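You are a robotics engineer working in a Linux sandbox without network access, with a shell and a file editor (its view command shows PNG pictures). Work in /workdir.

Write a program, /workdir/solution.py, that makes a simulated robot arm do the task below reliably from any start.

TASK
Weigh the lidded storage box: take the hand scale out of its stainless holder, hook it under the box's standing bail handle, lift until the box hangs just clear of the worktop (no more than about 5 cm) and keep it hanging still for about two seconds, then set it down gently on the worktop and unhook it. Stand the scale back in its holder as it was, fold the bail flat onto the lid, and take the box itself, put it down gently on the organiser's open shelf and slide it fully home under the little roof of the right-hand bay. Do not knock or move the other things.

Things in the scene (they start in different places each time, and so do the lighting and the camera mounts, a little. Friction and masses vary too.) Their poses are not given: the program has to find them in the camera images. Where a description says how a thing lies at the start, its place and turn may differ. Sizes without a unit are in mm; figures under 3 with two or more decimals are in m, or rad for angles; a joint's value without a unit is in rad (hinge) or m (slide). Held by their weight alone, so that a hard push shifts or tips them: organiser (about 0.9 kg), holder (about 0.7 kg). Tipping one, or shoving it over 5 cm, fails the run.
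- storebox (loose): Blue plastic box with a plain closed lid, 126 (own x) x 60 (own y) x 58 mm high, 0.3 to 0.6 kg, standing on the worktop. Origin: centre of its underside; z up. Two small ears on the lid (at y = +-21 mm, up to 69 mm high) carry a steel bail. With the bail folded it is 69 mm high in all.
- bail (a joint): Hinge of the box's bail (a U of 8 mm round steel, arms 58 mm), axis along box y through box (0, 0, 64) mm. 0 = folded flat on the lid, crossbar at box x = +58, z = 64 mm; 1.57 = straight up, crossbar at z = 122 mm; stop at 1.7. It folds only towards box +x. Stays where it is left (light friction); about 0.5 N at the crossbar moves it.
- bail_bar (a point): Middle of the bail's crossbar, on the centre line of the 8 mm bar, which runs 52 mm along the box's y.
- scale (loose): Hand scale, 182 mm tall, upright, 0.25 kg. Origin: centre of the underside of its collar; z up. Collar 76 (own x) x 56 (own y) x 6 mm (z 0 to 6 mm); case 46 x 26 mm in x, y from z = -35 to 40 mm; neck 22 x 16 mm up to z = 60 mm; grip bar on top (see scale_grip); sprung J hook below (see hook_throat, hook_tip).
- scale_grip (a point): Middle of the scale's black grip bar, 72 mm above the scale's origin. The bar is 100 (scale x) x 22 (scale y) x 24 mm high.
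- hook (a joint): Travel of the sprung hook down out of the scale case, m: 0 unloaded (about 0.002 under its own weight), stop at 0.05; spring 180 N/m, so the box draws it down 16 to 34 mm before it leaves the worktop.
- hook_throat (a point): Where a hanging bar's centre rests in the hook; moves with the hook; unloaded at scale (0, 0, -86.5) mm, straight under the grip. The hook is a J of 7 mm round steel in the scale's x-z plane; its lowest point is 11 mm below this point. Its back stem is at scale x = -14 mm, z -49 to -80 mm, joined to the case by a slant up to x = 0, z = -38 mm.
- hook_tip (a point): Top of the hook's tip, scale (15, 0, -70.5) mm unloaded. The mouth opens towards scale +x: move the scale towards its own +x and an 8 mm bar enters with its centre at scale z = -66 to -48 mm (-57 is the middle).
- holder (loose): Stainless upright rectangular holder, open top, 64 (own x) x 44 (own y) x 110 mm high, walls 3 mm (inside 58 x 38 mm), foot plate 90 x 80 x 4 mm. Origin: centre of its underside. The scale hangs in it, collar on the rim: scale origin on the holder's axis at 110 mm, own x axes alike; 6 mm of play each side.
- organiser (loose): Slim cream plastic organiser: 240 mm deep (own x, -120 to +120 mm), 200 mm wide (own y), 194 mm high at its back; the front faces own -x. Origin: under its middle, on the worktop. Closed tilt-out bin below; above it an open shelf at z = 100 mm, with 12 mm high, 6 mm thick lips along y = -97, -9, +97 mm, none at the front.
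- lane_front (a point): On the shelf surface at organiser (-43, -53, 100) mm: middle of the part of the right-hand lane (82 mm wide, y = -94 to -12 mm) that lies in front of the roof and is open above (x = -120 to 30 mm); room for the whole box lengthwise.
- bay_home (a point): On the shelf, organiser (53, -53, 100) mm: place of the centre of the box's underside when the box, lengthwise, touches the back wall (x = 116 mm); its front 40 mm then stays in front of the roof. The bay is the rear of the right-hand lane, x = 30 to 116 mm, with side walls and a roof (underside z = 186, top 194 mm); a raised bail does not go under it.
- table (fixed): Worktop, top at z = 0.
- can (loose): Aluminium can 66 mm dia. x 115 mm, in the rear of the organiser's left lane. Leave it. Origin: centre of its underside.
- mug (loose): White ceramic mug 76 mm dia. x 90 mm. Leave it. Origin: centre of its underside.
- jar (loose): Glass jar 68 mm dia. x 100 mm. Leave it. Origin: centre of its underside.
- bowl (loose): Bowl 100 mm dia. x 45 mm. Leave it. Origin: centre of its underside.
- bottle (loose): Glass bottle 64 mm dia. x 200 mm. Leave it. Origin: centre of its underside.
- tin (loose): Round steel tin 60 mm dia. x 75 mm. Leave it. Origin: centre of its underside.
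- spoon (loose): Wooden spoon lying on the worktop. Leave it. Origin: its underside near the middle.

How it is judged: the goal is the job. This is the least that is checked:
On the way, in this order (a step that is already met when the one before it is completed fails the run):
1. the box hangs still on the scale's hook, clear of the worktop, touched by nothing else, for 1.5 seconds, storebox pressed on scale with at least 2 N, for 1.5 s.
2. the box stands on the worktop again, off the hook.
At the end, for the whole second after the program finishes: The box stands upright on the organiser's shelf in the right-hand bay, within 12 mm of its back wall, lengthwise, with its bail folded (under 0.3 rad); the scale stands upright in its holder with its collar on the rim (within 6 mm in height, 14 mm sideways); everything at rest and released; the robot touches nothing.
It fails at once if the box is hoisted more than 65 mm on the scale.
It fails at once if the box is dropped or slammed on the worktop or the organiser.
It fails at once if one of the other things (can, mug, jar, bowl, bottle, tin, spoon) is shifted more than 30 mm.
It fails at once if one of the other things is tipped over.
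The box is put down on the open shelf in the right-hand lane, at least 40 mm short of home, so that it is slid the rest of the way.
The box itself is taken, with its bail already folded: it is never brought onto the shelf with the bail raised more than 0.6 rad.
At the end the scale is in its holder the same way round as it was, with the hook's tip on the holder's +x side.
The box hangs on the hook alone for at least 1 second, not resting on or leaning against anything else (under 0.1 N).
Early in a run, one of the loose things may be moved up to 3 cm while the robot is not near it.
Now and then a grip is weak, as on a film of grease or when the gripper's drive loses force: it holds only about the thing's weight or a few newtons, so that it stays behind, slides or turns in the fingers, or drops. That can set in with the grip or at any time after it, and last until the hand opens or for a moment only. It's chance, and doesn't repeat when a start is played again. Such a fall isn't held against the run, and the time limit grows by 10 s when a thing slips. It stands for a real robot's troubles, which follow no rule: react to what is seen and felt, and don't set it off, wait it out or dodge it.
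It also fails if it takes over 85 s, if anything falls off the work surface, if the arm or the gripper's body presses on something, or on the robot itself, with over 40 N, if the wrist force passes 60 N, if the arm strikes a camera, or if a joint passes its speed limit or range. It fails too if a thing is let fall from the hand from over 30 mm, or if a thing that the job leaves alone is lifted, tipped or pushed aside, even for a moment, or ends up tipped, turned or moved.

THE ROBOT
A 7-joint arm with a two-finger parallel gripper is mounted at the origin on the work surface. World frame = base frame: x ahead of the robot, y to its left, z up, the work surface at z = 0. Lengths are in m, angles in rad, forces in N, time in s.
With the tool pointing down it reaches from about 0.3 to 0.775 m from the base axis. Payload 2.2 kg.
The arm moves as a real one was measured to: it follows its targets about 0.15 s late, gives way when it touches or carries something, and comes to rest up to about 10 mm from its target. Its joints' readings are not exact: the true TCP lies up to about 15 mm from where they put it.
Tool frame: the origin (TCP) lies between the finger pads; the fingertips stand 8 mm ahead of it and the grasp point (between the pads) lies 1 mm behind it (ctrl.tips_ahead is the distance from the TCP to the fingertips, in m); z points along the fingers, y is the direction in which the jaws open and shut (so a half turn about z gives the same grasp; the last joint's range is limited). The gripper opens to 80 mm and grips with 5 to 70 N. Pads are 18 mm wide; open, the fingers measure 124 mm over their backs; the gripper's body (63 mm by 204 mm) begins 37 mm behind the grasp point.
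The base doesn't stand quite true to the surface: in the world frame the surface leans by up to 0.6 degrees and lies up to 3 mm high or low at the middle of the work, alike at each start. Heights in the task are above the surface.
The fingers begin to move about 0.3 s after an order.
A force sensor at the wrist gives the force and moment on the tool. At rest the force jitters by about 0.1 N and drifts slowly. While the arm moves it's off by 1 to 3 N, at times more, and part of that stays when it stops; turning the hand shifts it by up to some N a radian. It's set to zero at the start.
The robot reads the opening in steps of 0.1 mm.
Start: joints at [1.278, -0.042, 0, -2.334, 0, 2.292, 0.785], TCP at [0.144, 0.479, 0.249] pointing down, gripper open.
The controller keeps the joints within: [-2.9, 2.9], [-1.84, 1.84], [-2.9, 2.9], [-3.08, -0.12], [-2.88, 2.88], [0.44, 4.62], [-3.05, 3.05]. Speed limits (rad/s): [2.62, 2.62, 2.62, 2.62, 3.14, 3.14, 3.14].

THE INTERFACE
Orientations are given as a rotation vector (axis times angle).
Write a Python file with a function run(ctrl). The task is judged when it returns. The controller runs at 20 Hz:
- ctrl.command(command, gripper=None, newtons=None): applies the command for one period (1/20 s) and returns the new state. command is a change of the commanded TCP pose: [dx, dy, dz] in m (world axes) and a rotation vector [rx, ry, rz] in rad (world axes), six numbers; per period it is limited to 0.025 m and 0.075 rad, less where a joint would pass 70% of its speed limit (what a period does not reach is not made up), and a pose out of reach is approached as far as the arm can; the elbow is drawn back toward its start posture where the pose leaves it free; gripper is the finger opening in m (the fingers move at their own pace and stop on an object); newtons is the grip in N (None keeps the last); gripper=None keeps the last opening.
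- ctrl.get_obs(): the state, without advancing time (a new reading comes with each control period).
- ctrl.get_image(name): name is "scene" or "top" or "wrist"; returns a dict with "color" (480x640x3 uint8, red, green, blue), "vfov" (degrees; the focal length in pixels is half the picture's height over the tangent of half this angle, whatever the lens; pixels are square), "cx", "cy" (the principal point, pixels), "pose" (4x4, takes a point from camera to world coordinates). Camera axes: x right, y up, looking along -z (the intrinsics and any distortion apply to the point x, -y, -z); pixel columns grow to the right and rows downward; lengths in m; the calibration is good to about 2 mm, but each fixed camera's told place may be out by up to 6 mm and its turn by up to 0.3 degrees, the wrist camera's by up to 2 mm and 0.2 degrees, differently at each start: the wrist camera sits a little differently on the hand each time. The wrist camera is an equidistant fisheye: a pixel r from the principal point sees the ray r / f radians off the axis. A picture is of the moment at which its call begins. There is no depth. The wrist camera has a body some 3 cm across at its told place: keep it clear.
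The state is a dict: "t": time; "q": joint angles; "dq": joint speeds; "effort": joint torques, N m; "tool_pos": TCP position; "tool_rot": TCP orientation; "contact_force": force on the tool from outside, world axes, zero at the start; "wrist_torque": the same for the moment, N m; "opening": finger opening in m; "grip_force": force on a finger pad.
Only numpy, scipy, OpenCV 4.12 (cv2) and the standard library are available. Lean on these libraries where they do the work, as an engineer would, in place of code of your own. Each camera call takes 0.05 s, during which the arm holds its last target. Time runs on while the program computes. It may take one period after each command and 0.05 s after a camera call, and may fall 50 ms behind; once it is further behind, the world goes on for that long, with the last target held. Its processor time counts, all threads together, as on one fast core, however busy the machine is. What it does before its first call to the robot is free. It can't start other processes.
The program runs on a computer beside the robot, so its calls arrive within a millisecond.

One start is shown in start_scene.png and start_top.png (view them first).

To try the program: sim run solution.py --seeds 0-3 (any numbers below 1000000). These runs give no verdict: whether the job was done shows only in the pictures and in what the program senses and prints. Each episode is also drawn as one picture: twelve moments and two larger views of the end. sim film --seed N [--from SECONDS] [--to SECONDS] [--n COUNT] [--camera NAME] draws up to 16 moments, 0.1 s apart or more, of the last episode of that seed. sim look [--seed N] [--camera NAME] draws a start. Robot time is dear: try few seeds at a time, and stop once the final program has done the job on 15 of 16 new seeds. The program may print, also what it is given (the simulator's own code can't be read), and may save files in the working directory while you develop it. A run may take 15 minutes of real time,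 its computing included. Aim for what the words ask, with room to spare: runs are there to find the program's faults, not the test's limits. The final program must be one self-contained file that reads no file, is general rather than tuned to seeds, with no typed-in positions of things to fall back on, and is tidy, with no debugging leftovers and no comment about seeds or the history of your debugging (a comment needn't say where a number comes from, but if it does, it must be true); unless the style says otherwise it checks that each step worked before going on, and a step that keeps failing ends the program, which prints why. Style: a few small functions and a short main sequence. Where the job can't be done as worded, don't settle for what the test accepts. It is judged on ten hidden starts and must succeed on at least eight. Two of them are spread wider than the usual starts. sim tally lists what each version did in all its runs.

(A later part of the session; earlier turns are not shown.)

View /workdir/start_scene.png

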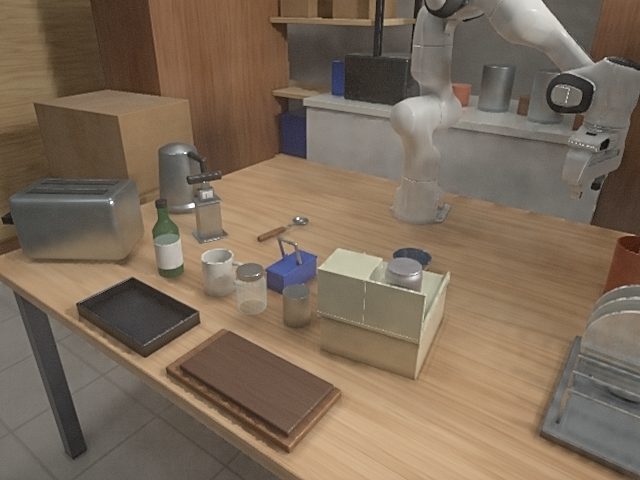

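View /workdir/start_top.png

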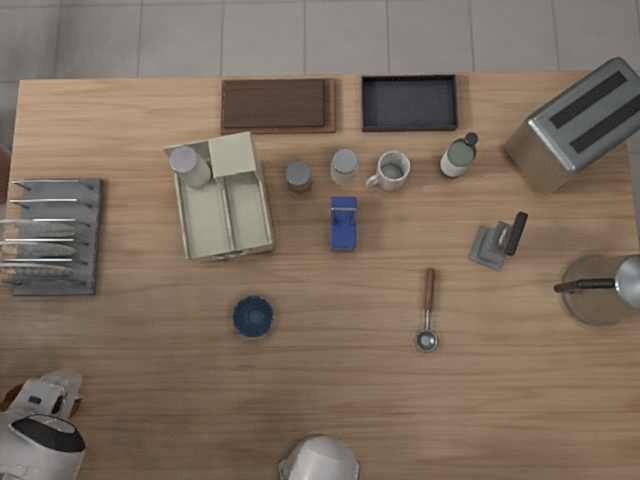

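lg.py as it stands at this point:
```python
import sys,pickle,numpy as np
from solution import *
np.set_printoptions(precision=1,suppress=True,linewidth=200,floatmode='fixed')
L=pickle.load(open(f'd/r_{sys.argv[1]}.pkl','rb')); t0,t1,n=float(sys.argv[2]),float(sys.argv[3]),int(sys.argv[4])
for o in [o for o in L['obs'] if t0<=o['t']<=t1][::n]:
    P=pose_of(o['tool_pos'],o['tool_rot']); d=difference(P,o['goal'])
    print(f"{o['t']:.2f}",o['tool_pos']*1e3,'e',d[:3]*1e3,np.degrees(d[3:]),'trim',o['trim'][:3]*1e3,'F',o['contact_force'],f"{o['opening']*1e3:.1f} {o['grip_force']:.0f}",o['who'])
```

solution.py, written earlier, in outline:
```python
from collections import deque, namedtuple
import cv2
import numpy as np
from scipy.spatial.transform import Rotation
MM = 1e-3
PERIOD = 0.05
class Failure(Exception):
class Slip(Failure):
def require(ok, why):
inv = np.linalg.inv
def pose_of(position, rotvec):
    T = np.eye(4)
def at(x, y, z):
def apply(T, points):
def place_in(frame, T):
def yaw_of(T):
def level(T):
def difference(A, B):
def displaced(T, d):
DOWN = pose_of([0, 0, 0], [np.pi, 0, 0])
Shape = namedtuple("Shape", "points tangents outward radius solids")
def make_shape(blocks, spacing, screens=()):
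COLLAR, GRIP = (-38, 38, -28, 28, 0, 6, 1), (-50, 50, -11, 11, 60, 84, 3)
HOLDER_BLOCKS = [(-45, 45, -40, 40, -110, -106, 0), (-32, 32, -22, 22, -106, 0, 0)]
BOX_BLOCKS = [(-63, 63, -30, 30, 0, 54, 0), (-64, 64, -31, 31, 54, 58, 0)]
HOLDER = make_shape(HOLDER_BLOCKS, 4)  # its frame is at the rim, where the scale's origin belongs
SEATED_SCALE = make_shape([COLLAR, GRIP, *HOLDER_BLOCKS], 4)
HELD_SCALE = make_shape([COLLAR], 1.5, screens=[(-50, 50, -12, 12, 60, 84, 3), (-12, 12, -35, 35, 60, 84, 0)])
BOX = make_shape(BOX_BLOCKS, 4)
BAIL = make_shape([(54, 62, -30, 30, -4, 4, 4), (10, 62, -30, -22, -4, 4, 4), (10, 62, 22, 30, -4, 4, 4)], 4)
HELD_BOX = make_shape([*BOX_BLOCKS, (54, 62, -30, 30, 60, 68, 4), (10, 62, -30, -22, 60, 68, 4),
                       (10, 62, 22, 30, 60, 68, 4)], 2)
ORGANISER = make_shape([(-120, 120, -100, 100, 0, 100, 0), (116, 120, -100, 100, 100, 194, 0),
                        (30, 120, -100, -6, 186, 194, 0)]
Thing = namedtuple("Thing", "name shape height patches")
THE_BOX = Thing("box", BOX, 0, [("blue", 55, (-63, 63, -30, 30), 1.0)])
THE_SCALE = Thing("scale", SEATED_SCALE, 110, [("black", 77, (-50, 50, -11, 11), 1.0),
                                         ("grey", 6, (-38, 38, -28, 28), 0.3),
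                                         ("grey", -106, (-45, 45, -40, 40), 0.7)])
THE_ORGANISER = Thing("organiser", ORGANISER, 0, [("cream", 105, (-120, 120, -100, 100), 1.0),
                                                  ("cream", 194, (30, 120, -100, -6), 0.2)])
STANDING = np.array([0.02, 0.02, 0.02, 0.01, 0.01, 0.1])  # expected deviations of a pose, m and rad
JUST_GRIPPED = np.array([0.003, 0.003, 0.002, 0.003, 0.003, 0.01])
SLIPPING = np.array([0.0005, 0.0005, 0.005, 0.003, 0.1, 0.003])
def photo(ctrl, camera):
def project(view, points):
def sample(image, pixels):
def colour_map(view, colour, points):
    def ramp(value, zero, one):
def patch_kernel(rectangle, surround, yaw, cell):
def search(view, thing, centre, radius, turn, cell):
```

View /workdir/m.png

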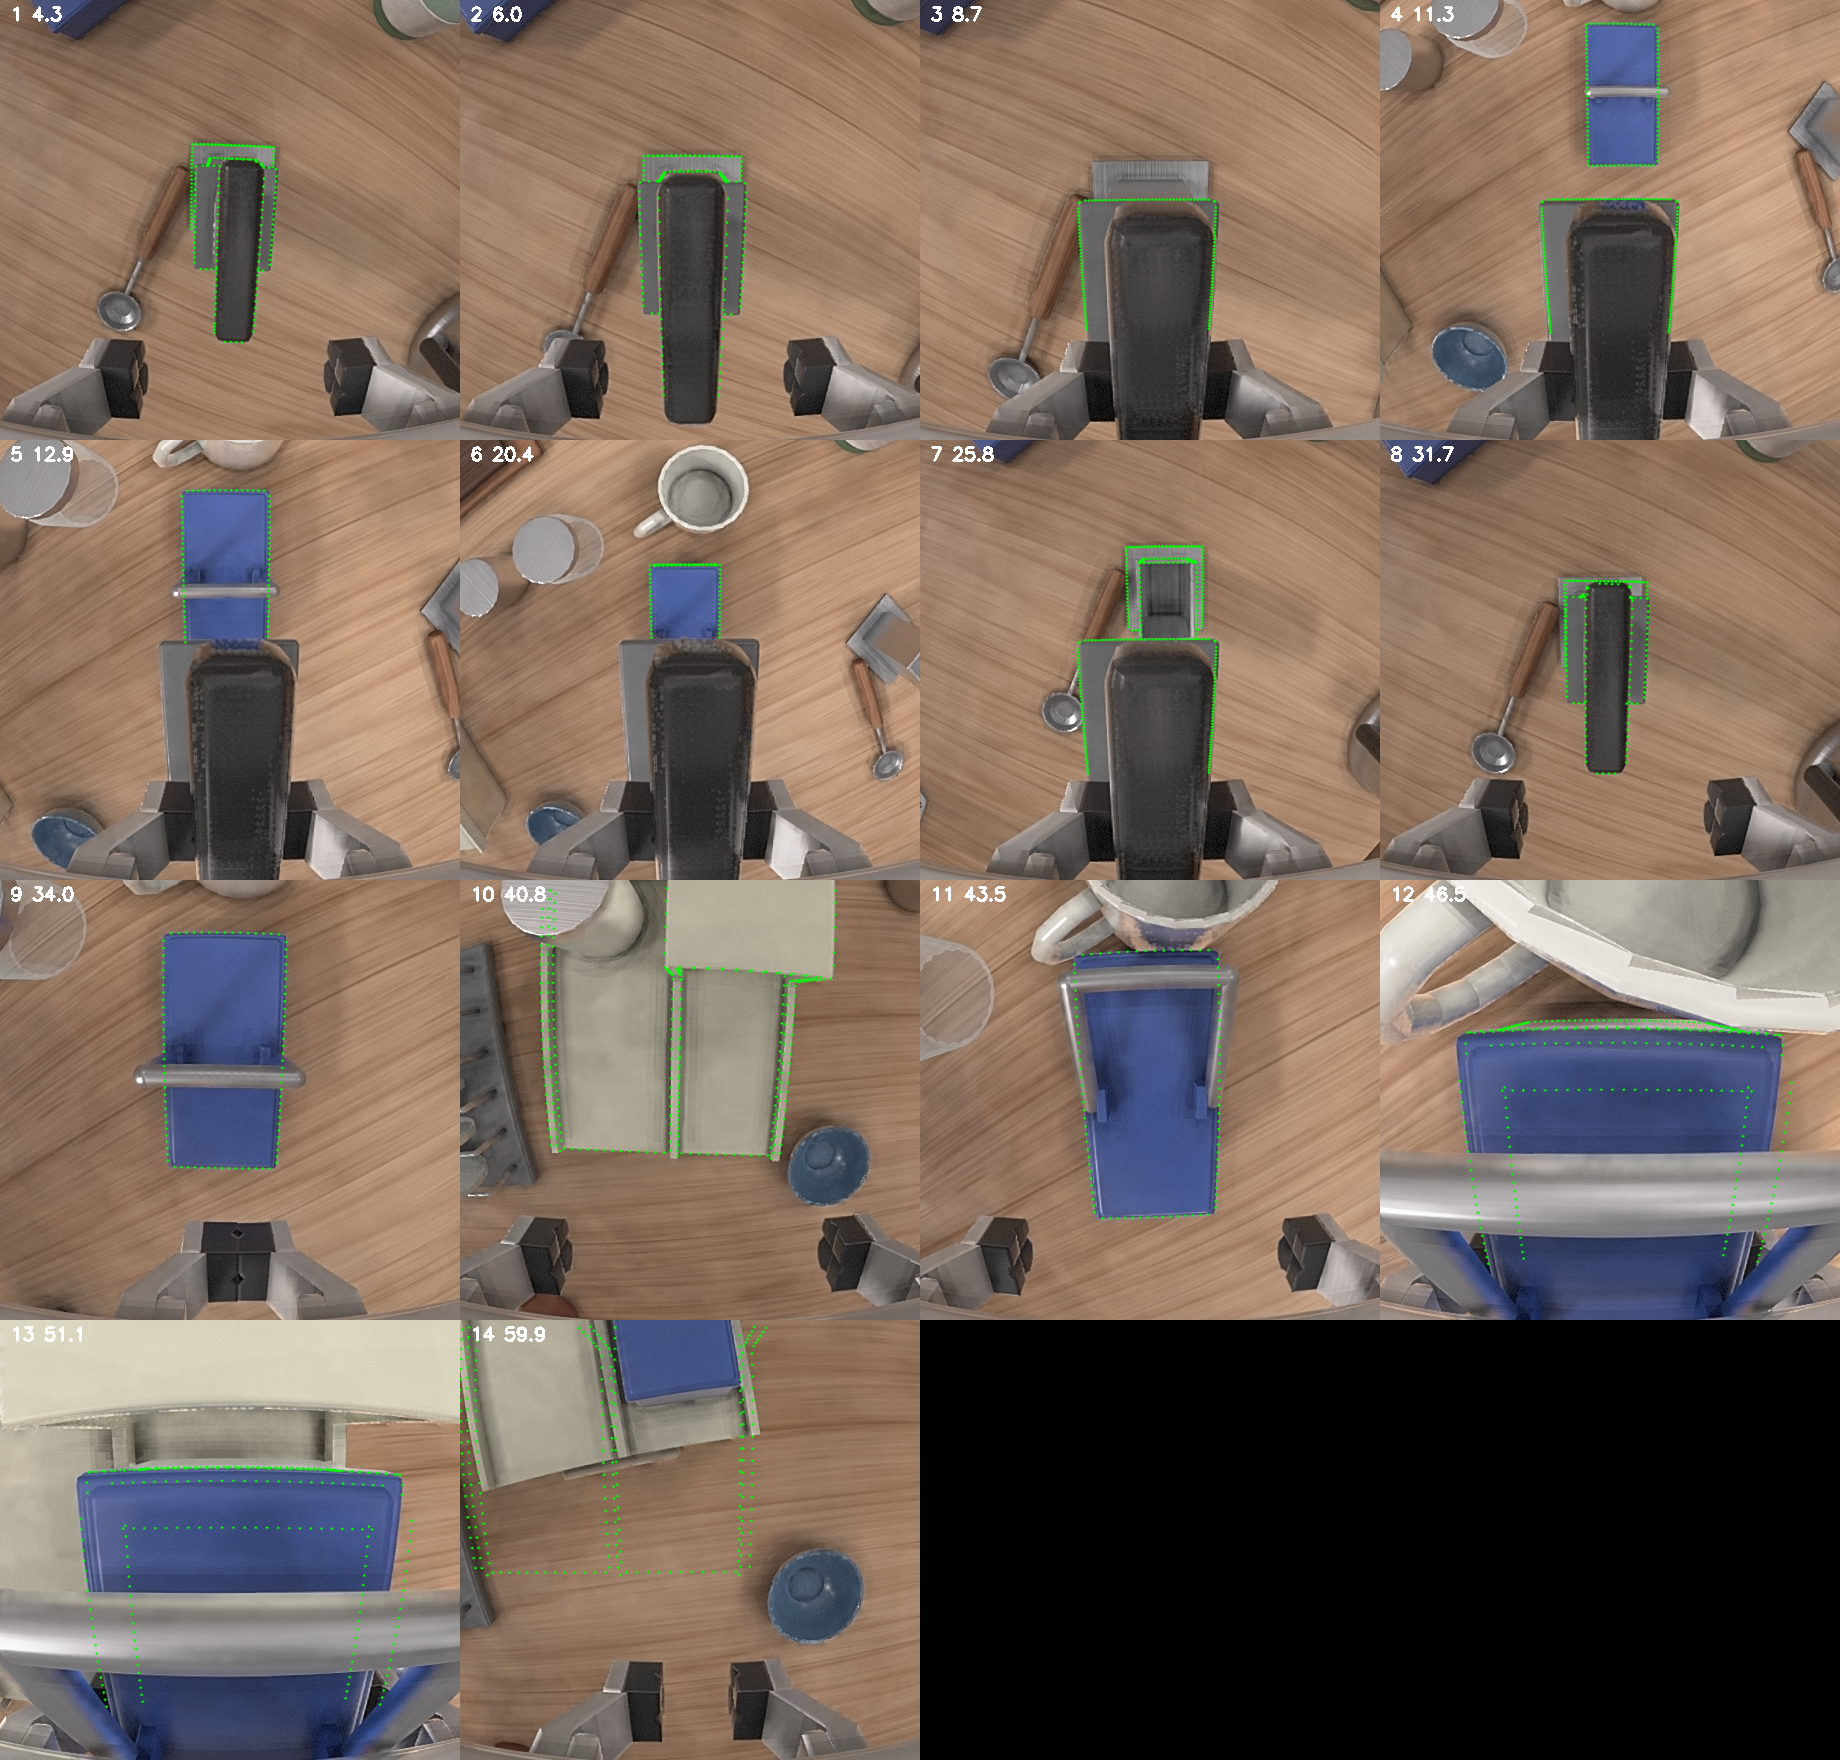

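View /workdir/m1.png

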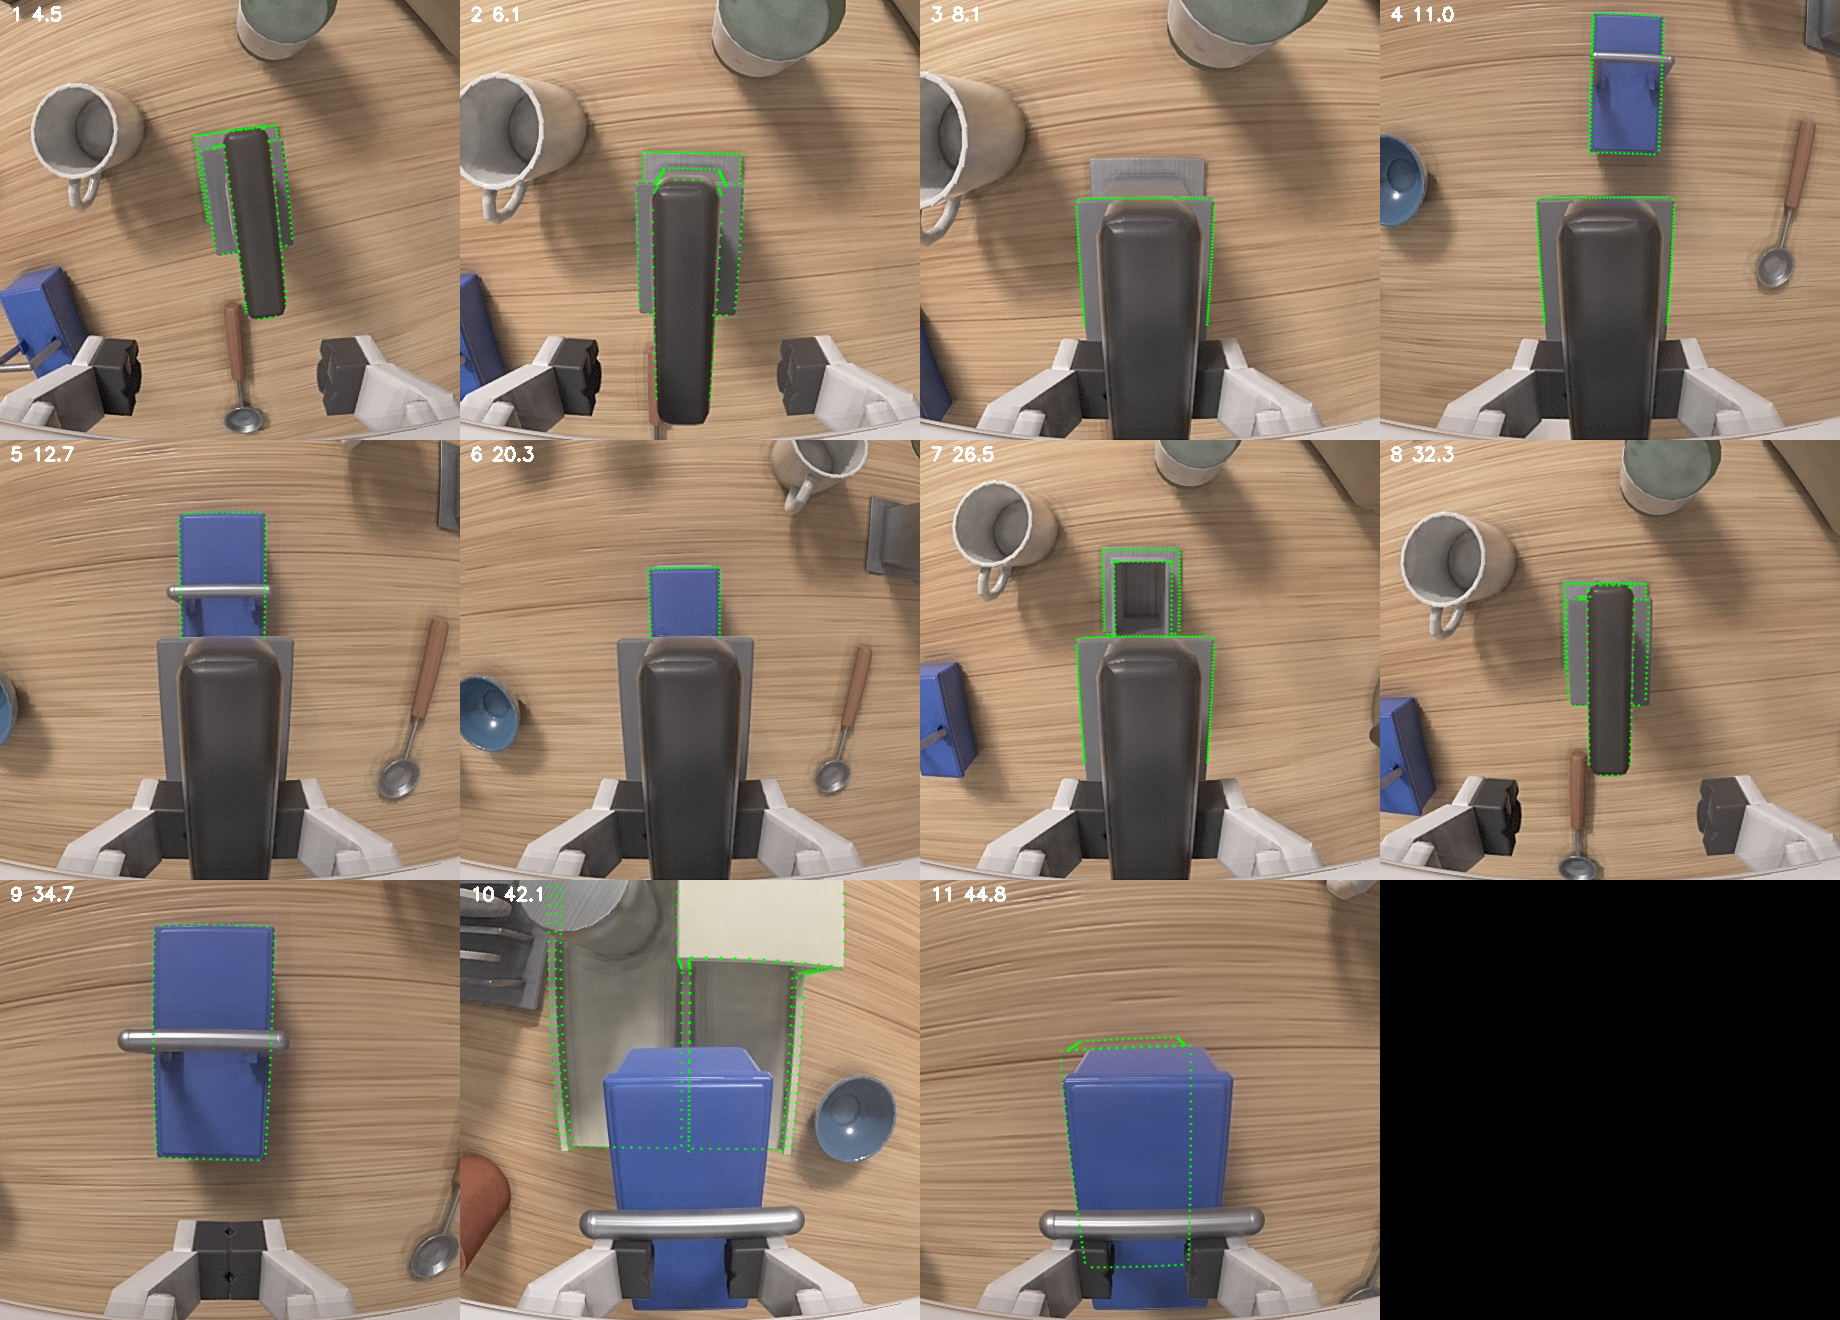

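```bash
cd /workdir; python3 lg.py 6024 5 10.4 2; python3 lg.py 6024 13 30.2 4; cat > idn.py <<'E'
import pickle,numpy as np
from solution import *
np.set_printoptions(precision=3,suppress=True,linewidth=200)
DH=[(0,.333,0),(0,0,-1),(0,.316,1),(.0825,0,1),(-.0825,.384,-1),(0,0,1),(.088,0,1)]
def jac(q):
    T=np.eye(4);F=[]
    for (a,d,al),x in zip(DH,q):
        T=T@pose_of([a,0,0],[al*np.pi/2,0,0])@pose_of([0,0,d],[0,0,x]);F.append(T)
    T=T@pose_of([0,0,.2104],[0,0,-np.pi/4])
    return T,np.array([np.r_[np.cross(f[:3,2],T[:3,3]-f[:3,3]),f[:3,2]] for f in F]).T
for k in ('6024','4c7f'):
    O=pickle.load(open(f'd/r_{k}.pkl','rb'))['obs']
    print(difference(jac(O[100]['q'])[0],pose_of(O[100]['tool_pos'],O[100]['tool_rot'])), np.ptp([o['q'][2] for o in O]))
    E=[];idx=[0,1,3,4,5,6]
    for o in O:
        q=o['q'].copy(); tg=displaced(o['goal'],o['trim'])
        for i in range(3):
            T,J=jac(q); q[idx]+=np.linalg.solve(J[:,idx],difference(tg,T))
        E.append(q-o['q'])
    E=np.array(E);V=np.array([o['dq'] for o in O]);A=np.gradient(V,axis=0)/.05
    for j in idx:
        m=abs(V[:,j])>.02
        X=np.c_[V[:,j],np.sign(V[:,j]),A[:,j],np.ones(len(V))][m]
        c=np.linalg.lstsq(X,E[m,j],rcond=None)[0]; print(j+1,m.sum(),c*[1,1000,1,1000],np.std(X@c-E[m,j])*1000)
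E
python3 idn.py
```

```text
5.03 [ 429.5 -315.7  232.0] e [-3.0  2.5  6.7] [0.4 1.4 0.3] trim [ 3.9 -4.1 -1.6] F [ 0.8 -0.8 -1.8] 55.0 0 take_scale/settle
5.13 [ 431.4 -317.9  221.7] e [-1.1  0.3 -3.6] [0.1 1.4 0.1] trim [ 4.5 -4.3 -0.7] F [-0.4 -0.8 -2.4] 55.0 0 take_scale/settle
5.23 [ 433.2 -319.0  219.6] e [ 0.8 -0.8 -5.7] [-0.0  1.0  0.0] trim [ 4.3 -4.1  1.6] F [ 0.5 -0.3  0.1] 55.0 0 take_scale/settle
5.33 [ 434.9 -320.8  220.7] e [ 2.4 -2.6 -4.6] [-0.2  0.5 -0.1] trim [ 3.5 -3.2  3.5] F [ 0.8 -0.4 -0.3] 55.0 0 take_scale/settle
5.43 [ 435.6 -321.9  221.9] e [ 3.1 -3.7 -3.4] [-0.2  0.2 -0.2] trim [ 2.3 -1.8  5.0] F [ 0.4 -0.3 -0.3] 55.0 0 take_scale/settle
5.53 [ 436.0 -321.9  223.9] e [ 3.6 -3.8 -1.4] [-0.1 -0.1 -0.2] trim [ 1.0 -0.3  5.8] F [ 0.7 -0.6  0.2] 55.0 0 take_scale/settle
5.63 [ 436.7 -321.5  226.2] e [ 4.3 -3.3  0.9] [-0.0 -0.5 -0.2] trim [-0.7  1.1  5.6] F [ 0.2 -0.2  0.2] 55.0 0 take_scale/settle
5.73 [ 436.4 -320.1  227.2] e [ 3.9 -2.0  1.9] [ 0.1 -0.7 -0.1] trim [-2.3  2.0  4.9] F [ 1.2 -0.7  0.9] 55.0 0 take_scale/settle
5.83 [ 435.2 -318.3  226.9] e [ 2.7 -0.1  1.6] [ 0.4 -0.7 -0.1] trim [-3.5  2.3  4.2] F [ 0.8 -0.6 -0.2] 55.0 0 take_scale/settle
5.93 [ 433.8 -316.7  226.0] e [1.3 1.5 0.7] [ 0.6 -0.7 -0.1] trim [-4.2  1.8  3.8] F [ 1.1 -0.0  0.4] 55.0 0 take_scale/settle
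6.08 [ 432.5 -315.7  225.0] e [0.0 2.4 0.2] [ 0.8 -0.6 -0.0] trim [-4.4  0.9  3.8] F [ 0.6  0.1 -0.2] 55.0 0 take_scale/move
6.18 [ 432.1 -316.0  224.8] e [-0.5  2.1  3.4] [ 0.8 -0.6  0.1] trim [-4.3  0.0  4.0] F [ 0.6 -0.4  0.3] 55.0 0 take_scale/move
6.28 [ 431.4 -316.0  224.0] e [-1.5  2.0  8.4] [ 0.7 -0.4  0.4] trim [-4.0 -0.7  4.0] F [ 0.1 -0.5  0.2] 55.0 0 take_scale/move
6.38 [ 429.9 -315.1  221.7] e [-3.3  2.7 13.5] [ 0.7 -0.1  0.6] trim [-3.3 -1.4  3.4] F [ 0.7 -0.6  0.3] 55.0 0 take_scale/move
6.48 [ 428.6 -313.9  217.6] e [-4.9  3.6 17.1] [ 0.6 -0.1  0.8] trim [-2.3 -2.3  2.1] F [-0.3 -0.5  0.5] 55.0 0 take_scale/move
6.58 [ 428.2 -313.6  210.6] e [-5.7  3.8 17.5] [ 0.4 -0.1  0.9] trim [-1.0 -3.4  0.5] F [-0.3 -0.8  0.3] 55.0 0 take_scale/move
6.68 [ 428.6 -314.1  201.5] e [-5.5  3.1 14.2] [0.1 0.0 0.9] trim [ 0.4 -4.4 -0.9] F [ 1.8 -0.4  0.8] 55.0 0 take_scale/move
6.78 [ 430.0 -315.2  192.1] e [-4.3  2.0  8.3] [-0.2  0.2  0.8] trim [ 1.8 -5.2 -1.9] F [ 0.2 -0.8 -0.4] 55.0 0 take_scale/move
6.88 [ 431.1 -315.9  184.4] e [-3.2  1.2  1.0] [-0.4  0.3  0.6] trim [ 3.1 -5.7 -1.9] F [ 1.1 -0.2  0.6] 55.0 0 take_scale/settle
6.98 [ 432.2 -316.6  180.6] e [-2.1  0.6 -2.8] [-0.6  0.3  0.4] trim [ 4.1 -6.0 -0.9] F [ 0.5 -0.1 -0.3] 55.0 0 take_scale/settle
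7.08 [ 433.6 -317.6  181.1] e [-0.6 -0.5 -2.3] [-0.6  0.1  0.2] trim [ 4.5 -6.0  0.2] F [ 0.5 -0.0  0.2] 55.0 0 take_scale/settle
7.18 [ 435.3 -319.1  182.8] e [ 1.0 -2.0 -0.6] [-0.7 -0.2  0.1] trim [ 4.2 -5.3  0.6] F [0.3 0.1 0.7] 55.0 0 take_scale/settle
7.28 [ 436.2 -319.9  183.7] e [ 1.9 -2.7  0.3] [-0.7 -0.3 -0.0] trim [ 3.5 -4.3  0.5] F [ 0.8 -0.3  0.1] 55.0 0 take_scale/settle
7.38 [ 436.4 -319.8  183.6] e [ 2.1 -2.7  0.2] [-0.6 -0.4 -0.1] trim [ 2.7 -3.2  0.4] F [ 0.6 -0.4 -0.0] 55.0 0 take_scale/settle
7.48 [ 436.6 -319.4  183.4] e [ 2.3 -2.3 -0.0] [-0.5 -0.4 -0.1] trim [ 1.8 -2.3  0.4] F [ 0.7 -0.2 -0.0] 55.0 0 take_scale/settle
7.58 [ 436.9 -319.0  183.2] e [ 2.6 -1.8 -0.2] [-0.4 -0.5 -0.1] trim [ 0.8 -1.5  0.4] F [ 1.0 -0.3 -0.1] 55.0 0 take_scale/settle
7.68 [ 437.0 -318.7  183.0] e [ 2.7 -1.6 -0.4] [-0.3 -0.5 -0.1] trim [-0.3 -0.8  0.6] F [ 0.5 -0.3  0.1] 55.0 0 take_scale/settle
7.78 [ 437.0 -318.5  182.8] e [ 2.7 -1.4 -0.6] [-0.2 -0.5 -0.1] trim [-1.4 -0.2  0.8] F [ 0.9 -0.1 -0.2] 55.0 0 take_scale/settle
7.88 [ 436.5 -318.1  182.4] e [ 2.2 -1.0 -1.0] [-0.1 -0.4 -0.1] trim [-1.9 -0.0  1.0] F [ 0.8 -0.2  0.4] 55.0 0 take_scale/grip/wait
7.98 [ 435.9 -317.6  181.9] e [ 1.6 -0.5 -1.5] [ 0.1 -0.3 -0.1] trim [-1.9 -0.0  1.0] F [ 0.3 -0.5 -0.1] 55.0 0 take_scale/grip/wait
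8.08 [ 435.7 -317.3  181.7] e [ 1.4 -0.2 -1.7] [ 0.2 -0.3 -0.2] trim [-1.9 -0.0  1.0] F [ 0.8 -0.2  0.1] 55.0 0 take_scale/grip/wait
8.18 [ 435.7 -317.2  181.5] e [ 1.5 -0.0 -1.9] [ 0.3 -0.3 -0.2] trim [-1.9 -0.0  1.0] F [ 0.7 -0.2  0.1] 52.8 0 take_scale/grip/wait
8.28 [ 435.8 -317.0  181.4] e [ 1.5  0.1 -2.0] [ 0.4 -0.3 -0.2] trim [-1.9 -0.0  1.0] F [ 0.7 -0.3 -0.0] 44.2 0 take_scale/grip/wait
8.38 [ 435.9 -316.9  181.3] e [ 1.6  0.3 -2.1] [ 0.4 -0.4 -0.2] trim [-1.9 -0.0  1.0] F [ 0.5 -0.3  0.3] 34.3 0 take_scale/grip/wait
8.48 [ 435.9 -316.6  181.1] e [ 1.6  0.6 -2.3] [ 0.5 -0.3 -0.3] trim [-1.9 -0.0  1.0] F [-0.1  0.5  1.1] 24.3 1 take_scale/grip/wait
8.58 [ 435.8 -316.4  181.0] e [ 1.6  0.8 -2.4] [ 0.6 -0.3 -0.3] trim [-1.9 -0.0  1.0] F [0.7 0.2 1.0] 21.6 50 take_scale/grip/wait
8.68 [ 435.9 -316.4  181.0] e [ 1.6  0.8 -2.4] [ 0.6 -0.4 -0.3] trim [-1.9 -0.0  1.0] F [ 0.1 -0.2  2.0] 21.6 50 take_scale/grip/wait
8.83 [ 435.9 -316.4  181.0] e [ 1.5  0.8 -5.9] [ 0.7 -0.4 -0.3] trim [-2.5 -0.3  1.9] F [ 0.2 -0.2  1.6] 21.6 50 take_scale/carry/move
8.93 [ 435.9 -316.5  181.2] e [  1.5   0.6 -15.0] [ 0.7 -0.4 -0.3] trim [-2.9 -0.5  2.7] F [ 0.1 -0.4 -2.4] 21.6 50 take_scale/carry/move
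9.03 [ 436.1 -316.8  183.8] e [  1.5   0.3 -26.4] [ 0.5 -0.2 -0.2] trim [-3.2 -0.6  3.7] F [ 0.3 -0.9 -2.6] 21.6 50 take_scale/carry/move
9.13 [ 437.6 -317.7  194.0] e [  2.8  -0.5 -33.3] [ 0.3 -0.1 -0.1] trim [-3.5 -0.5  4.7] F [ 1.1 -0.9 -3.1] 21.6 50 take_scale/carry/move
9.23 [ 439.0 -318.5  211.9] e [  4.0  -1.4 -34.2] [ 0.2 -0.2  0.0] trim [-3.9 -0.4  5.4] F [ 0.6 -0.1 -3.7] 21.6 50 take_scale/carry/move
9.33 [ 439.3 -318.6  234.0] e [  4.1  -1.5 -31.3] [ 0.1 -0.3  0.1] trim [-4.3 -0.3  5.7] F [ 1.6 -0.8 -3.2] 21.6 50 take_scale/carry/move
9.43 [ 438.5 -318.1  256.4] e [  3.0  -1.0 -27.1] [ 0.1 -0.4  0.1] trim [-4.6 -0.2  5.7] F [ 0.8  0.5 -0.7] 21.6 50 take_scale/carry/move
9.53 [ 437.3 -317.3  276.8] e [  1.6  -0.1 -22.4] [ 0.2 -0.5  0.1] trim [-4.8 -0.1  5.5] F [ 1.0 -0.2 -2.5] 21.6 50 take_scale/carry/move
9.63 [ 436.3 -316.5  294.0] e [  0.6   0.6 -17.0] [ 0.2 -0.5  0.1] trim [-5.0 -0.2  5.2] F [ 2.1 -1.1 -1.2] 21.6 50 take_scale/carry/move
9.73 [ 435.8 -316.0  307.4] e [ -0.1   1.1 -10.2] [ 0.2 -0.5  0.1] trim [-5.0 -0.4  4.8] F [ 0.6 -0.4 -1.8] 21.6 50 take_scale/carry/move
9.83 [ 435.4 -315.8  315.8] e [-0.8 -0.0 -2.6] [ 0.3 -0.4  0.3] trim [-4.9 -0.9  4.4] F [ 0.6 -0.0 -1.1] 21.6 50 hook_box/carry/move
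9.93 [ 435.3 -315.4  318.4] e [-3.9 -9.7  0.2] [ 0.3 -0.2  2.2] trim [-4.8 -1.3  4.4] F [ 0.2 -0.9 -2.0] 21.6 50 hook_box/carry/move
10.03 [ 436.9 -311.1  317.9] e [ -7.6 -23.6   0.1] [0.5 0.1 4.9] trim [-4.7 -1.4  4.4] F [ 0.1 -0.2 -3.4] 21.6 50 hook_box/carry/move
10.13 [ 443.3 -299.1  316.4] e [ -8.5 -36.3  -0.8] [0.7 0.4 7.6] trim [-4.8 -1.3  4.4] F [ 0.6 -1.4 -4.5] 21.6 50 hook_box/carry/move
10.23 [ 452.6 -277.7  314.2] e [ -7.8 -44.2  -2.3] [0.9 0.7 9.9] trim [-4.9 -1.3  4.5] F [-2.1  0.0 -2.3] 21.6 50 hook_box/carry/move
10.33 [ 462.8 -248.2  313.0] e [ -7.0 -46.7  -2.7] [ 1.1  1.0 11.7] trim [-5.0 -1.3  4.6] F [ 1.9 -2.1 -4.0] 21.6 50 hook_box/carry/move
13.03 [529.5 -87.2 255.5] e [ 1.0 -0.3 -2.4] [-0.1  0.1  0.5] trim [-5.5 -1.5  7.0] F [ 0.8 -1.2 -2.3] 21.6 50 hook_box/carry/move
13.23 [529.1 -87.5 257.7] e [-4.5  2.1 -0.1] [-0.2 -0.1  0.4] trim [-6.0 -1.3  7.7] F [ 0.7 -0.9 -2.5] 21.6 50 hook_box/carry/move
13.43 [529.7 -90.4 259.2] e [-13.7   4.3   1.5] [-0.3 -0.3  0.1] trim [-3.7 -1.3  7.3] F [-0.1 -0.6 -2.3] 21.6 50 hook_box/carry/move
13.63 [537.8 -95.2 264.2] e [-17.4   5.6   6.5] [-0.4 -1.1 -0.3] trim [ 0.9 -1.7  4.6] F [-0.4 -0.8 -2.5] 21.6 50 hook_box/carry/move
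13.83 [ 553.5 -101.1  261.1] e [-12.8   5.5   3.5] [-0.2 -1.1 -0.7] trim [ 4.4 -2.4  1.6] F [-0.4 -1.8 -2.2] 21.6 50 hook_box/carry/move
14.03 [ 569.1 -107.3  255.6] e [-5.0  3.3 -1.9] [ 0.2 -0.4 -0.6] trim [ 5.3 -2.9  1.8] F [ 0.3 -0.9 -2.4] 21.6 50 hook_box/carry/move
14.23 [ 578.4 -111.2  255.0] e [ 2.2  0.5 -2.5] [ 0.4  0.2 -0.2] trim [ 3.4 -3.0  3.9] F [ 0.8 -1.2 -2.7] 21.6 50 hook_box/settle
14.43 [ 579.7 -111.5  256.7] e [ 3.5  0.2 -0.8] [0.3 0.5 0.1] trim [ 0.7 -3.1  4.9] F [ 0.8 -1.2 -2.7] 21.6 50 hook_box/settle
14.63 [ 579.6 -111.8  256.7] e [ 3.4 -0.1 -0.8] [0.1 0.5 0.2] trim [-2.1 -3.1  5.5] F [ 0.6 -1.3 -2.6] 21.6 50 hook_box/settle
14.83 [ 579.3 -112.6  256.4] e [ 3.1 -1.0 -1.0] [0.1 0.6 0.1] trim [-4.7 -2.6  6.3] F [ 0.4 -1.1 -2.6] 21.6 50 hook_box/settle
15.03 [ 577.2 -112.4  256.2] e [ 1.0 -0.7 -1.2] [0.0 0.7 0.1] trim [-5.7 -2.2  6.8] F [ 0.6 -1.3 -2.6] 21.6 50 weigh/wait
15.23 [ 574.8 -111.8  257.9] e [-1.5 -0.1 -0.8] [-0.0  0.7  0.1] trim [-5.2 -2.1  6.7] F [ 0.7 -1.2 -2.5] 21.6 50 weigh/carry/move
15.43 [ 574.7 -112.0  259.9] e [-2.2  0.1 -6.9] [-0.1  0.5  0.1] trim [-4.0 -2.0  6.4] F [ 0.8 -1.2 -2.9] 21.6 50 weigh/carry/move
15.63 [ 575.8 -112.5  268.1] e [-2.2  0.0 -9.9] [-0.3 -0.3  0.1] trim [-3.0 -1.8  7.1] F [ 0.9 -1.4 -2.6] 21.6 50 weigh/carry/move
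15.83 [ 578.4 -113.3  280.8] e [-0.3 -0.3 -6.5] [-0.6 -1.2  0.1] trim [-2.9 -1.5  7.4] F [ 1.2 -0.7 -2.4] 21.6 50 weigh/carry/move
16.03 [ 578.3 -113.5  288.4] e [-0.7 -0.4 -1.7] [-0.5 -0.7  0.1] trim [-2.7 -1.1  7.4] F [ 1.3 -1.1 -3.4] 21.6 50 weigh/carry/move
16.23 [ 577.3 -113.2  291.0] e [-1.7 -0.1 -1.6] [-0.4 -0.1  0.1] trim [-1.6 -0.9  7.4] F [ 1.3 -0.9 -4.7] 21.6 50 weigh/carry/move
16.43 [ 577.5 -113.3  294.1] e [-1.4 -0.2 -3.3] [-0.3  0.1  0.1] trim [-0.4 -0.8  7.0] F [ 0.7 -1.6 -4.8] 21.6 50 weigh/carry/move
16.63 [ 578.3 -113.8  298.2] e [-0.6 -0.6 -5.8] [-0.3  0.2  0.1] trim [ 0.3 -0.5  7.1] F [ 1.2 -0.7 -5.8] 21.6 50 weigh/carry/move
16.83 [ 579.3 -114.1  303.3] e [ 0.4 -1.0 -8.3] [-0.3  0.4  0.0] trim [0.4 0.1 8.4] F [ 0.9 -0.7 -6.6] 21.6 50 weigh/carry/move
17.03 [ 580.5 -114.6  309.5] e [ 1.5 -1.5 -9.9] [-0.2  0.5 -0.1] trim [-0.4  1.0 10.8] F [ 0.1 -1.5 -6.8] 21.6 50 weigh/carry/move
17.23 [ 581.9 -114.0  317.2] e [ 3.0 -0.9 -9.4] [-0.0  0.4 -0.1] trim [-2.2  1.9 13.9] F [ 1.1 -1.6 -8.7] 21.6 50 weigh/carry/move
17.43 [ 580.7 -112.8  327.7] e [ 1.7  0.4 -4.7] [ 0.1  0.1 -0.1] trim [-3.9  1.9 15.0] F [ 0.4 -1.2 -8.9] 21.6 50 weigh/carry/move
17.63 [ 578.2 -112.6  335.4] e [-0.7  0.5 -0.7] [ 0.1 -0.0 -0.0] trim [-4.0  1.5 13.9] F [ 0.6 -0.4 -8.4] 21.6 50 weigh/carry/move
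17.83 [ 577.5 -113.2  336.6] e [-1.4 -0.1 -0.4] [ 0.0 -0.0 -0.0] trim [-3.0  1.4 13.3] F [ 0.3 -0.9 -8.2] 21.6 50 weigh/settle
18.03 [ 577.6 -112.9  336.6] e [-1.3  0.2 -0.4] [ 0.0 -0.0  0.0] trim [-2.1  1.4 13.5] F [ 0.5 -0.9 -8.2] 21.6 50 weigh/wait
18.23 [ 577.9 -112.5  337.0] e [-1.1  0.6 -0.1] [ 0.0 -0.0  0.1] trim [-2.1  1.4 13.5] F [ 0.5 -1.2 -8.3] 21.6 50 weigh/wait
18.43 [ 577.9 -112.8  337.0] e [-1.1  0.4 -0.1] [ 0.0 -0.0  0.1] trim [-2.1  1.4 13.5] F [ 0.5 -1.0 -8.2] 21.6 50 weigh/wait
18.63 [ 577.9 -112.7  337.0] e [-1.1  0.4 -0.0] [ 0.0 -0.0  0.1] trim [-2.1  1.4 13.5] F [ 0.7 -1.1 -8.4] 21.6 50 weigh/wait
18.83 [ 577.9 -112.7  337.0] e [-1.1  0.4 -0.1] [ 0.0 -0.0  0.1] trim [-2.1  1.4 13.5] F [ 0.5 -0.9 -8.1] 21.6 50 weigh/wait
19.03 [ 577.9 -112.7  337.0] e [-1.1  0.4 -0.1] [ 0.0 -0.0  0.1] trim [-2.1  1.4 13.5] F [ 0.6 -1.1 -8.3] 21.6 50 weigh/wait
19.23 [ 577.9 -112.8  337.0] e [-1.1  0.4 -0.1] [ 0.0 -0.0  0.1] trim [-2.1  1.4 13.5] F [ 0.6 -0.9 -8.1] 21.6 50 weigh/wait
19.43 [ 577.9 -112.8  337.0] e [-1.1  0.4 -0.1] [ 0.0 -0.0  0.1] trim [-2.1  1.4 13.5] F [ 0.6 -0.9 -8.1] 21.6 50 weigh/wait
19.63 [ 577.9 -112.8  337.0] e [-1.1  0.4 -0.1] [ 0.0 -0.0  0.1] trim [-2.1  1.4 13.5] F [ 0.7 -0.9 -8.2] 21.6 50 weigh/wait
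19.83 [ 577.9 -112.8  337.0] e [-1.1  0.4 -0.1] [-0.0 -0.0  0.1] trim [-2.1  1.4 13.5] F [ 0.6 -0.9 -8.1] 21.6 50 weigh/wait
20.03 [ 577.9 -112.8  337.0] e [-1.1  0.3 -0.1] [-0.0 -0.0  0.1] trim [-2.1  1.4 13.5] F [ 0.7 -1.1 -8.2] 21.6 50 weigh/wait
20.23 [ 577.9 -112.8  337.0] e [-1.1  0.3 -0.1] [-0.0 -0.0  0.1] trim [-2.1  1.4 13.5] F [ 0.7 -1.1 -8.3] 21.6 50 weigh/wait
20.48 [ 577.9 -112.8  337.0] e [-1.1  0.3  0.1] [-0.0 -0.0  0.1] trim [-1.9  1.4 13.6] F [ 0.6 -1.0 -8.3] 21.6 50 weigh/carry/move
20.68 [ 577.9 -112.8  337.0] e [-1.1  0.3  3.0] [-0.0 -0.0  0.0] trim [-1.1  1.1 13.5] F [ 0.8 -1.1 -8.2] 21.6 50 weigh/carry/move
20.88 [ 577.7 -112.9  336.6] e [-1.3  0.2  8.6] [-0.0  0.0  0.0] trim [-0.2  0.9 11.6] F [ 0.9 -1.2 -7.8] 21.6 50 weigh/carry/move
21.08 [ 575.8 -112.6  329.5] e [-3.1  0.6  9.5] [0.2 0.8 0.0] trim [1.4 0.6 8.8] F [ 1.2 -1.7 -7.7] 21.6 50 weigh/carry/move
21.28 [ 575.3 -112.4  317.7] e [-3.7  0.8  6.3] [0.3 1.5 0.0] trim [4.1 0.1 8.1] F [ 0.4 -0.0 -8.1] 21.6 50 weigh/carry/move
21.48 [ 577.8 -112.5  308.3] e [-1.1  0.6  5.4] [0.2 0.9 0.0] trim [ 5.5 -0.4  8.8] F [ 0.0 -0.9 -7.3] 21.6 50 weigh/carry/move
21.68 [ 579.1 -112.9  302.5] e [0.2 0.2 6.7] [0.1 0.1 0.0] trim [ 5.6 -0.6  8.3] F [ 0.2 -0.2 -6.3] 21.6 50 weigh/carry/move
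21.88 [ 578.8 -113.0  296.9] e [-0.2  0.1  5.7] [-0.0 -0.3 -0.0] trim [ 5.6 -0.7  6.6] F [ 0.2 -0.7 -4.8] 21.6 50 weigh/carry/move
22.08 [ 578.8 -112.9  292.6] e [-0.2  0.2  3.1] [-0.0 -0.3 -0.0] trim [ 5.8 -0.9  4.9] F [ 0.4 -0.8 -4.1] 21.6 50 unhook/carry/move
22.28 [ 579.1 -113.0  289.2] e [0.1 0.2 9.8] [ 0.0 -0.2 -0.0] trim [ 5.8 -1.0  4.0] F [ 0.3 -0.5 -3.3] 21.6 50 unhook/carry/move
22.48 [ 579.5 -113.1  277.6] e [ 0.5 -0.0 12.7] [ 0.0 -0.2 -0.0] trim [ 5.6 -1.1  3.0] F [-0.0 -1.3 -1.7] 21.6 50 unhook/carry/move
22.68 [ 580.0 -113.7  262.1] e [ 1.0 -0.5  4.5] [ 0.1 -0.1 -0.0] trim [ 5.0 -0.8  2.4] F [ 0.3 -1.5 -2.5] 21.6 50 unhook/carry/move
22.88 [ 580.3 -113.5  256.4] e [ 1.3 -0.3 -1.2] [ 0.1 -0.1 -0.0] trim [ 4.1 -0.5  3.1] F [ 0.8 -0.6 -2.0] 21.6 50 unhook/settle
23.08 [ 580.6 -113.0  256.4] e [ 7.2 -2.8 -1.2] [ 0.1 -0.1  0.0] trim [ 2.8 -0.4  4.0] F [ 0.5 -1.0 -2.1] 21.6 50 unhook/carry/move
23.28 [ 576.7 -109.9  254.3] e [15.9 -6.3 -3.3] [0.1 0.3 0.3] trim [0.2 0.0 5.3] F [ 0.7 -1.6 -2.6] 21.6 50 unhook/carry/move
23.48 [ 562.6 -102.9  255.1] e [15.2 -6.3 -2.4] [0.2 0.7 0.7] trim [-2.7  0.6  6.9] F [ 1.0 -0.8 -2.6] 21.6 50 unhook/carry/move
23.68 [545.8 -95.9 258.6] e [ 6.3 -3.5  1.1] [0.0 0.5 1.1] trim [-4.4  1.2  7.0] F [-1.6 -0.8 -2.2] 21.6 50 unhook/carry/move
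23.88 [535.7 -92.4 259.9] e [-3.4 -0.2 -9.1] [-0.2 -0.1  0.8] trim [-3.3  1.6  5.6] F [ 0.3 -0.8 -3.0] 21.6 50 unhook/rise/move
24.08 [538.3 -92.7 273.2] e [ -0.8  -0.5 -28.1] [-0.4 -1.5  0.2] trim [-2.5  1.6  5.7] F [ 0.3 -0.3 -4.2] 21.6 50 unhook/rise/move
24.28 [540.9 -93.0 307.8] e [  1.8  -0.8 -12.2] [-0.7 -2.8 -0.1] trim [-3.1  1.9  6.5] F [ 1.9 -0.5 -0.7] 21.6 50 unhook/rise/move
24.48 [536.4 -93.1 323.9] e [ 7.3 16.9  4.0] [-0.4 -2.0 -4.1] trim [-3.1  2.1  5.4] F [ 0.9 -0.3 -1.5] 21.6 50 return_scale/carry/move
24.68 [ 524.8 -116.3  320.2] e [21.0 38.2  0.6] [  0.1  -0.4 -10.4] trim [-3.0  1.9  5.3] F [-0.1  2.0 -1.9] 21.6 50 return_scale/carry/move
24.88 [ 501.0 -172.1  316.3] e [29.9 40.1 -3.0] [  0.8   0.3 -14.1] trim [-3.2  1.9  5.4] F [ 1.9  0.5 -2.4] 21.6 50 return_scale/carry/move
25.08 [ 464.4 -233.2  318.0] e [26.1 36.9 -1.0] [  1.1   0.3 -14.7] trim [-3.3  2.1  5.4] F [ 1.3 -0.8 -4.2] 21.6 50 return_scale/carry/move
25.28 [ 428.7 -286.2  319.5] e [15.5 28.4  0.8] [  1.4   0.5 -12.2] trim [-3.2  2.3  5.4] F [ 0.5 -2.2 -1.7] 21.6 50 return_scale/carry/move
25.48 [ 403.9 -320.3  319.3] e [ 0.8 12.1  0.7] [ 1.8  0.6 -6.5] trim [-2.4  2.2  5.3] F [ 0.1 -1.0 -2.9] 21.6 50 return_scale/carry/move
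25.68 [ 399.1 -327.4  319.5] e [-4.1  4.9  0.9] [ 1.9  0.4 -1.9] trim [-2.4  2.2  5.3] F [-0.5 -0.5 -2.3] 21.6 50 return_scale/wait
25.93 [ 401.7 -324.5  319.7] e [-5.4  6.4  4.1] [ 1.8  0.6 -0.6] trim [-1.8 -0.7  4.9] F [ 0.7 -0.3 -2.3] 21.6 50 return_scale/carry/move
26.13 [ 407.6 -324.0  317.6] e [-19.3  -0.2  16.9] [0.8 0.6 0.1] trim [-1.1 -3.2  3.9] F [ 0.3 -1.1 -1.9] 21.6 50 return_scale/carry/move
26.33 [ 425.5 -318.3  300.0] e [-9.7  2.5  5.5] [-0.1  0.5  1.6] trim [ 1.5 -5.2  1.9] F [ 1.9 -0.7 -2.5] 21.6 50 return_scale/settle
26.53 [ 433.3 -319.7  290.3] e [-1.9  1.0 -4.1] [-0.5  0.5  1.4] trim [ 4.3 -7.4  4.0] F [ 1.2  0.3 -3.6] 21.6 50 return_scale/settle
26.73 [ 434.8 -325.8  295.5] e [-0.4 -5.0  1.1] [-0.8 -0.1  0.3] trim [ 5.1 -4.9  4.7] F [ 0.1 -1.1 -2.1] 21.6 50 return_scale/settle
26.93 [ 437.3 -323.6  296.4] e [ 2.0 -2.8  2.0] [-0.6 -0.4 -0.3] trim [ 4.2 -1.7  3.2] F [ 0.7 -0.1 -2.5] 21.6 50 return_scale/settle
27.13 [ 438.7 -321.5  295.8] e [ 3.5 -0.7  1.3] [-0.3 -0.5 -0.3] trim [ 1.7 -0.7  1.8] F [ 0.9 -0.2 -2.2] 21.6 50 return_scale/settle
27.33 [ 437.1 -321.7  293.8] e [ 1.9 -0.9  0.0] [-0.1 -0.4 -0.5] trim [-0.4 -0.0  1.7] F [ 0.8  0.0 -2.8] 21.6 50 return_scale/carry/move
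27.53 [ 435.3 -320.9  291.2] e [ 0.0 -0.1  9.9] [ 0.1 -0.1 -0.5] trim [-1.0  0.4  2.5] F [ 1.2 -0.3 -1.4] 21.6 50 return_scale/carry/move
27.73 [ 431.0 -317.3  277.9] e [-4.2  3.5 18.5] [ 0.8  1.1 -0.5] trim [-0.0 -0.4  2.1] F [ 0.2 -0.3 -2.1] 21.6 50 return_scale/carry/move
27.93 [ 431.1 -317.5  254.0] e [-4.2  3.3 16.3] [ 0.9  1.5 -0.4] trim [ 1.6 -1.7  1.7] F [-0.1 -1.6 -2.9] 21.6 50 return_scale/carry/move
28.13 [ 433.1 -319.4  231.6] e [-2.1  1.4  6.5] [ 0.5  1.2 -0.4] trim [ 3.0 -2.7  2.3] F [ 0.9  0.5 -3.0] 21.6 50 return_scale/carry/move
28.33 [ 435.4 -321.0  223.4] e [ 0.2 -0.2 -1.0] [ 0.1  0.5 -0.4] trim [ 3.5 -3.0  3.4] F [ 0.5  0.2 -2.7] 21.6 50 return_scale/settle
28.53 [ 437.3 -322.4  224.2] e [ 2.0 -1.6  2.2] [-0.1 -0.1 -0.2] trim [ 2.3 -2.0  3.7] F [ 0.6 -0.4 -2.1] 21.6 50 return_scale/carry/move
28.73 [ 436.0 -321.4  221.5] e [ 0.8 -0.6  8.0] [-0.0 -0.2  0.0] trim [ 1.2 -1.2  3.4] F [ 0.5 -0.1 -2.2] 21.6 50 return_scale/carry/move
28.93 [ 433.0 -318.8  213.4] e [-2.2  2.0 11.4] [ 0.0 -0.2  0.1] trim [ 1.9 -1.8  2.1] F [ 0.9  0.2 -2.0] 21.6 50 return_scale/carry/move
29.13 [ 433.0 -318.7  200.8] e [-2.2  2.1  9.3] [-0.0 -0.1  0.2] trim [ 3.4 -3.2  0.7] F [ 1.5 -0.1 -2.1] 21.6 50 return_scale/carry/move
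29.33 [ 434.2 -320.2  188.3] e [-1.1  0.6  2.6] [-0.0 -0.1  0.1] trim [ 4.4 -4.1  0.8] F [ 0.9 -0.1 -1.8] 21.6 50 return_scale/carry/move
29.53 [ 434.8 -320.7  183.7] e [-0.4  0.0 -1.7] [-0.1 -0.1  0.1] trim [ 4.6 -4.1  1.1] F [ 0.4  0.1 -2.9] 21.6 50 return_scale/wait
29.73 [ 435.3 -320.9  184.1] e [ 0.1 -0.1  1.7] [-0.1 -0.2  0.2] trim [ 4.6 -4.1  1.1] F [ 0.5 -0.1 -2.5] 21.6 50 return_scale/feel
29.93 [ 435.4 -320.9  182.6] e [ 0.1 -0.1  4.2] [-0.0 -0.2  0.2] trim [ 4.6 -4.1  1.1] F [ 0.7  0.2 -2.2] 21.6 50 return_scale/feel
30.13 [ 435.4 -321.3  181.4] e [ 0.2 -0.5  4.9] [-0.0 -0.2  0.1] trim [ 4.6 -4.1  1.1] F [-1.2  0.3  2.6] 21.6 50 return_scale/release/wait
[-0.    -0.     0.001 -0.    -0.     0.   ] 1.0986802431634444
1 638 [ 0.239 -9.089  0.021 -1.656] 14.903031542396063
2 692 [ 0.187 14.425  0.021 -1.203] 16.01506088023446
4 689 [ 0.22  10.048  0.016  3.54 ] 16.00404953032138
5 276 [ 0.107 24.332  0.02   8.734] 20.244088378377477
6 650 [ 0.149 24.134  0.015  0.025] 13.780003340768317
7 513 [ 0.174 19.206  0.011 -5.617] 13.163942478480871
[-0.    -0.     0.001 -0.    -0.     0.   ] 1.0141248719241647
1 420 [ 0.233 -6.767  0.026  0.21 ] 14.287519358096315
2 556 [ 0.191 14.096  0.021 -3.838] 14.02441602676556
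4 556 [0.219 6.115 0.017 1.618] 13.030118277517989
5 256 [ 0.15  17.769  0.013 11.383] 16.68969255385015
6 482 [ 0.147 28.991  0.015 -1.509] 15.977717588319052
7 290 [ 0.125 26.706  0.011 -8.123] 8.57694546749081
```

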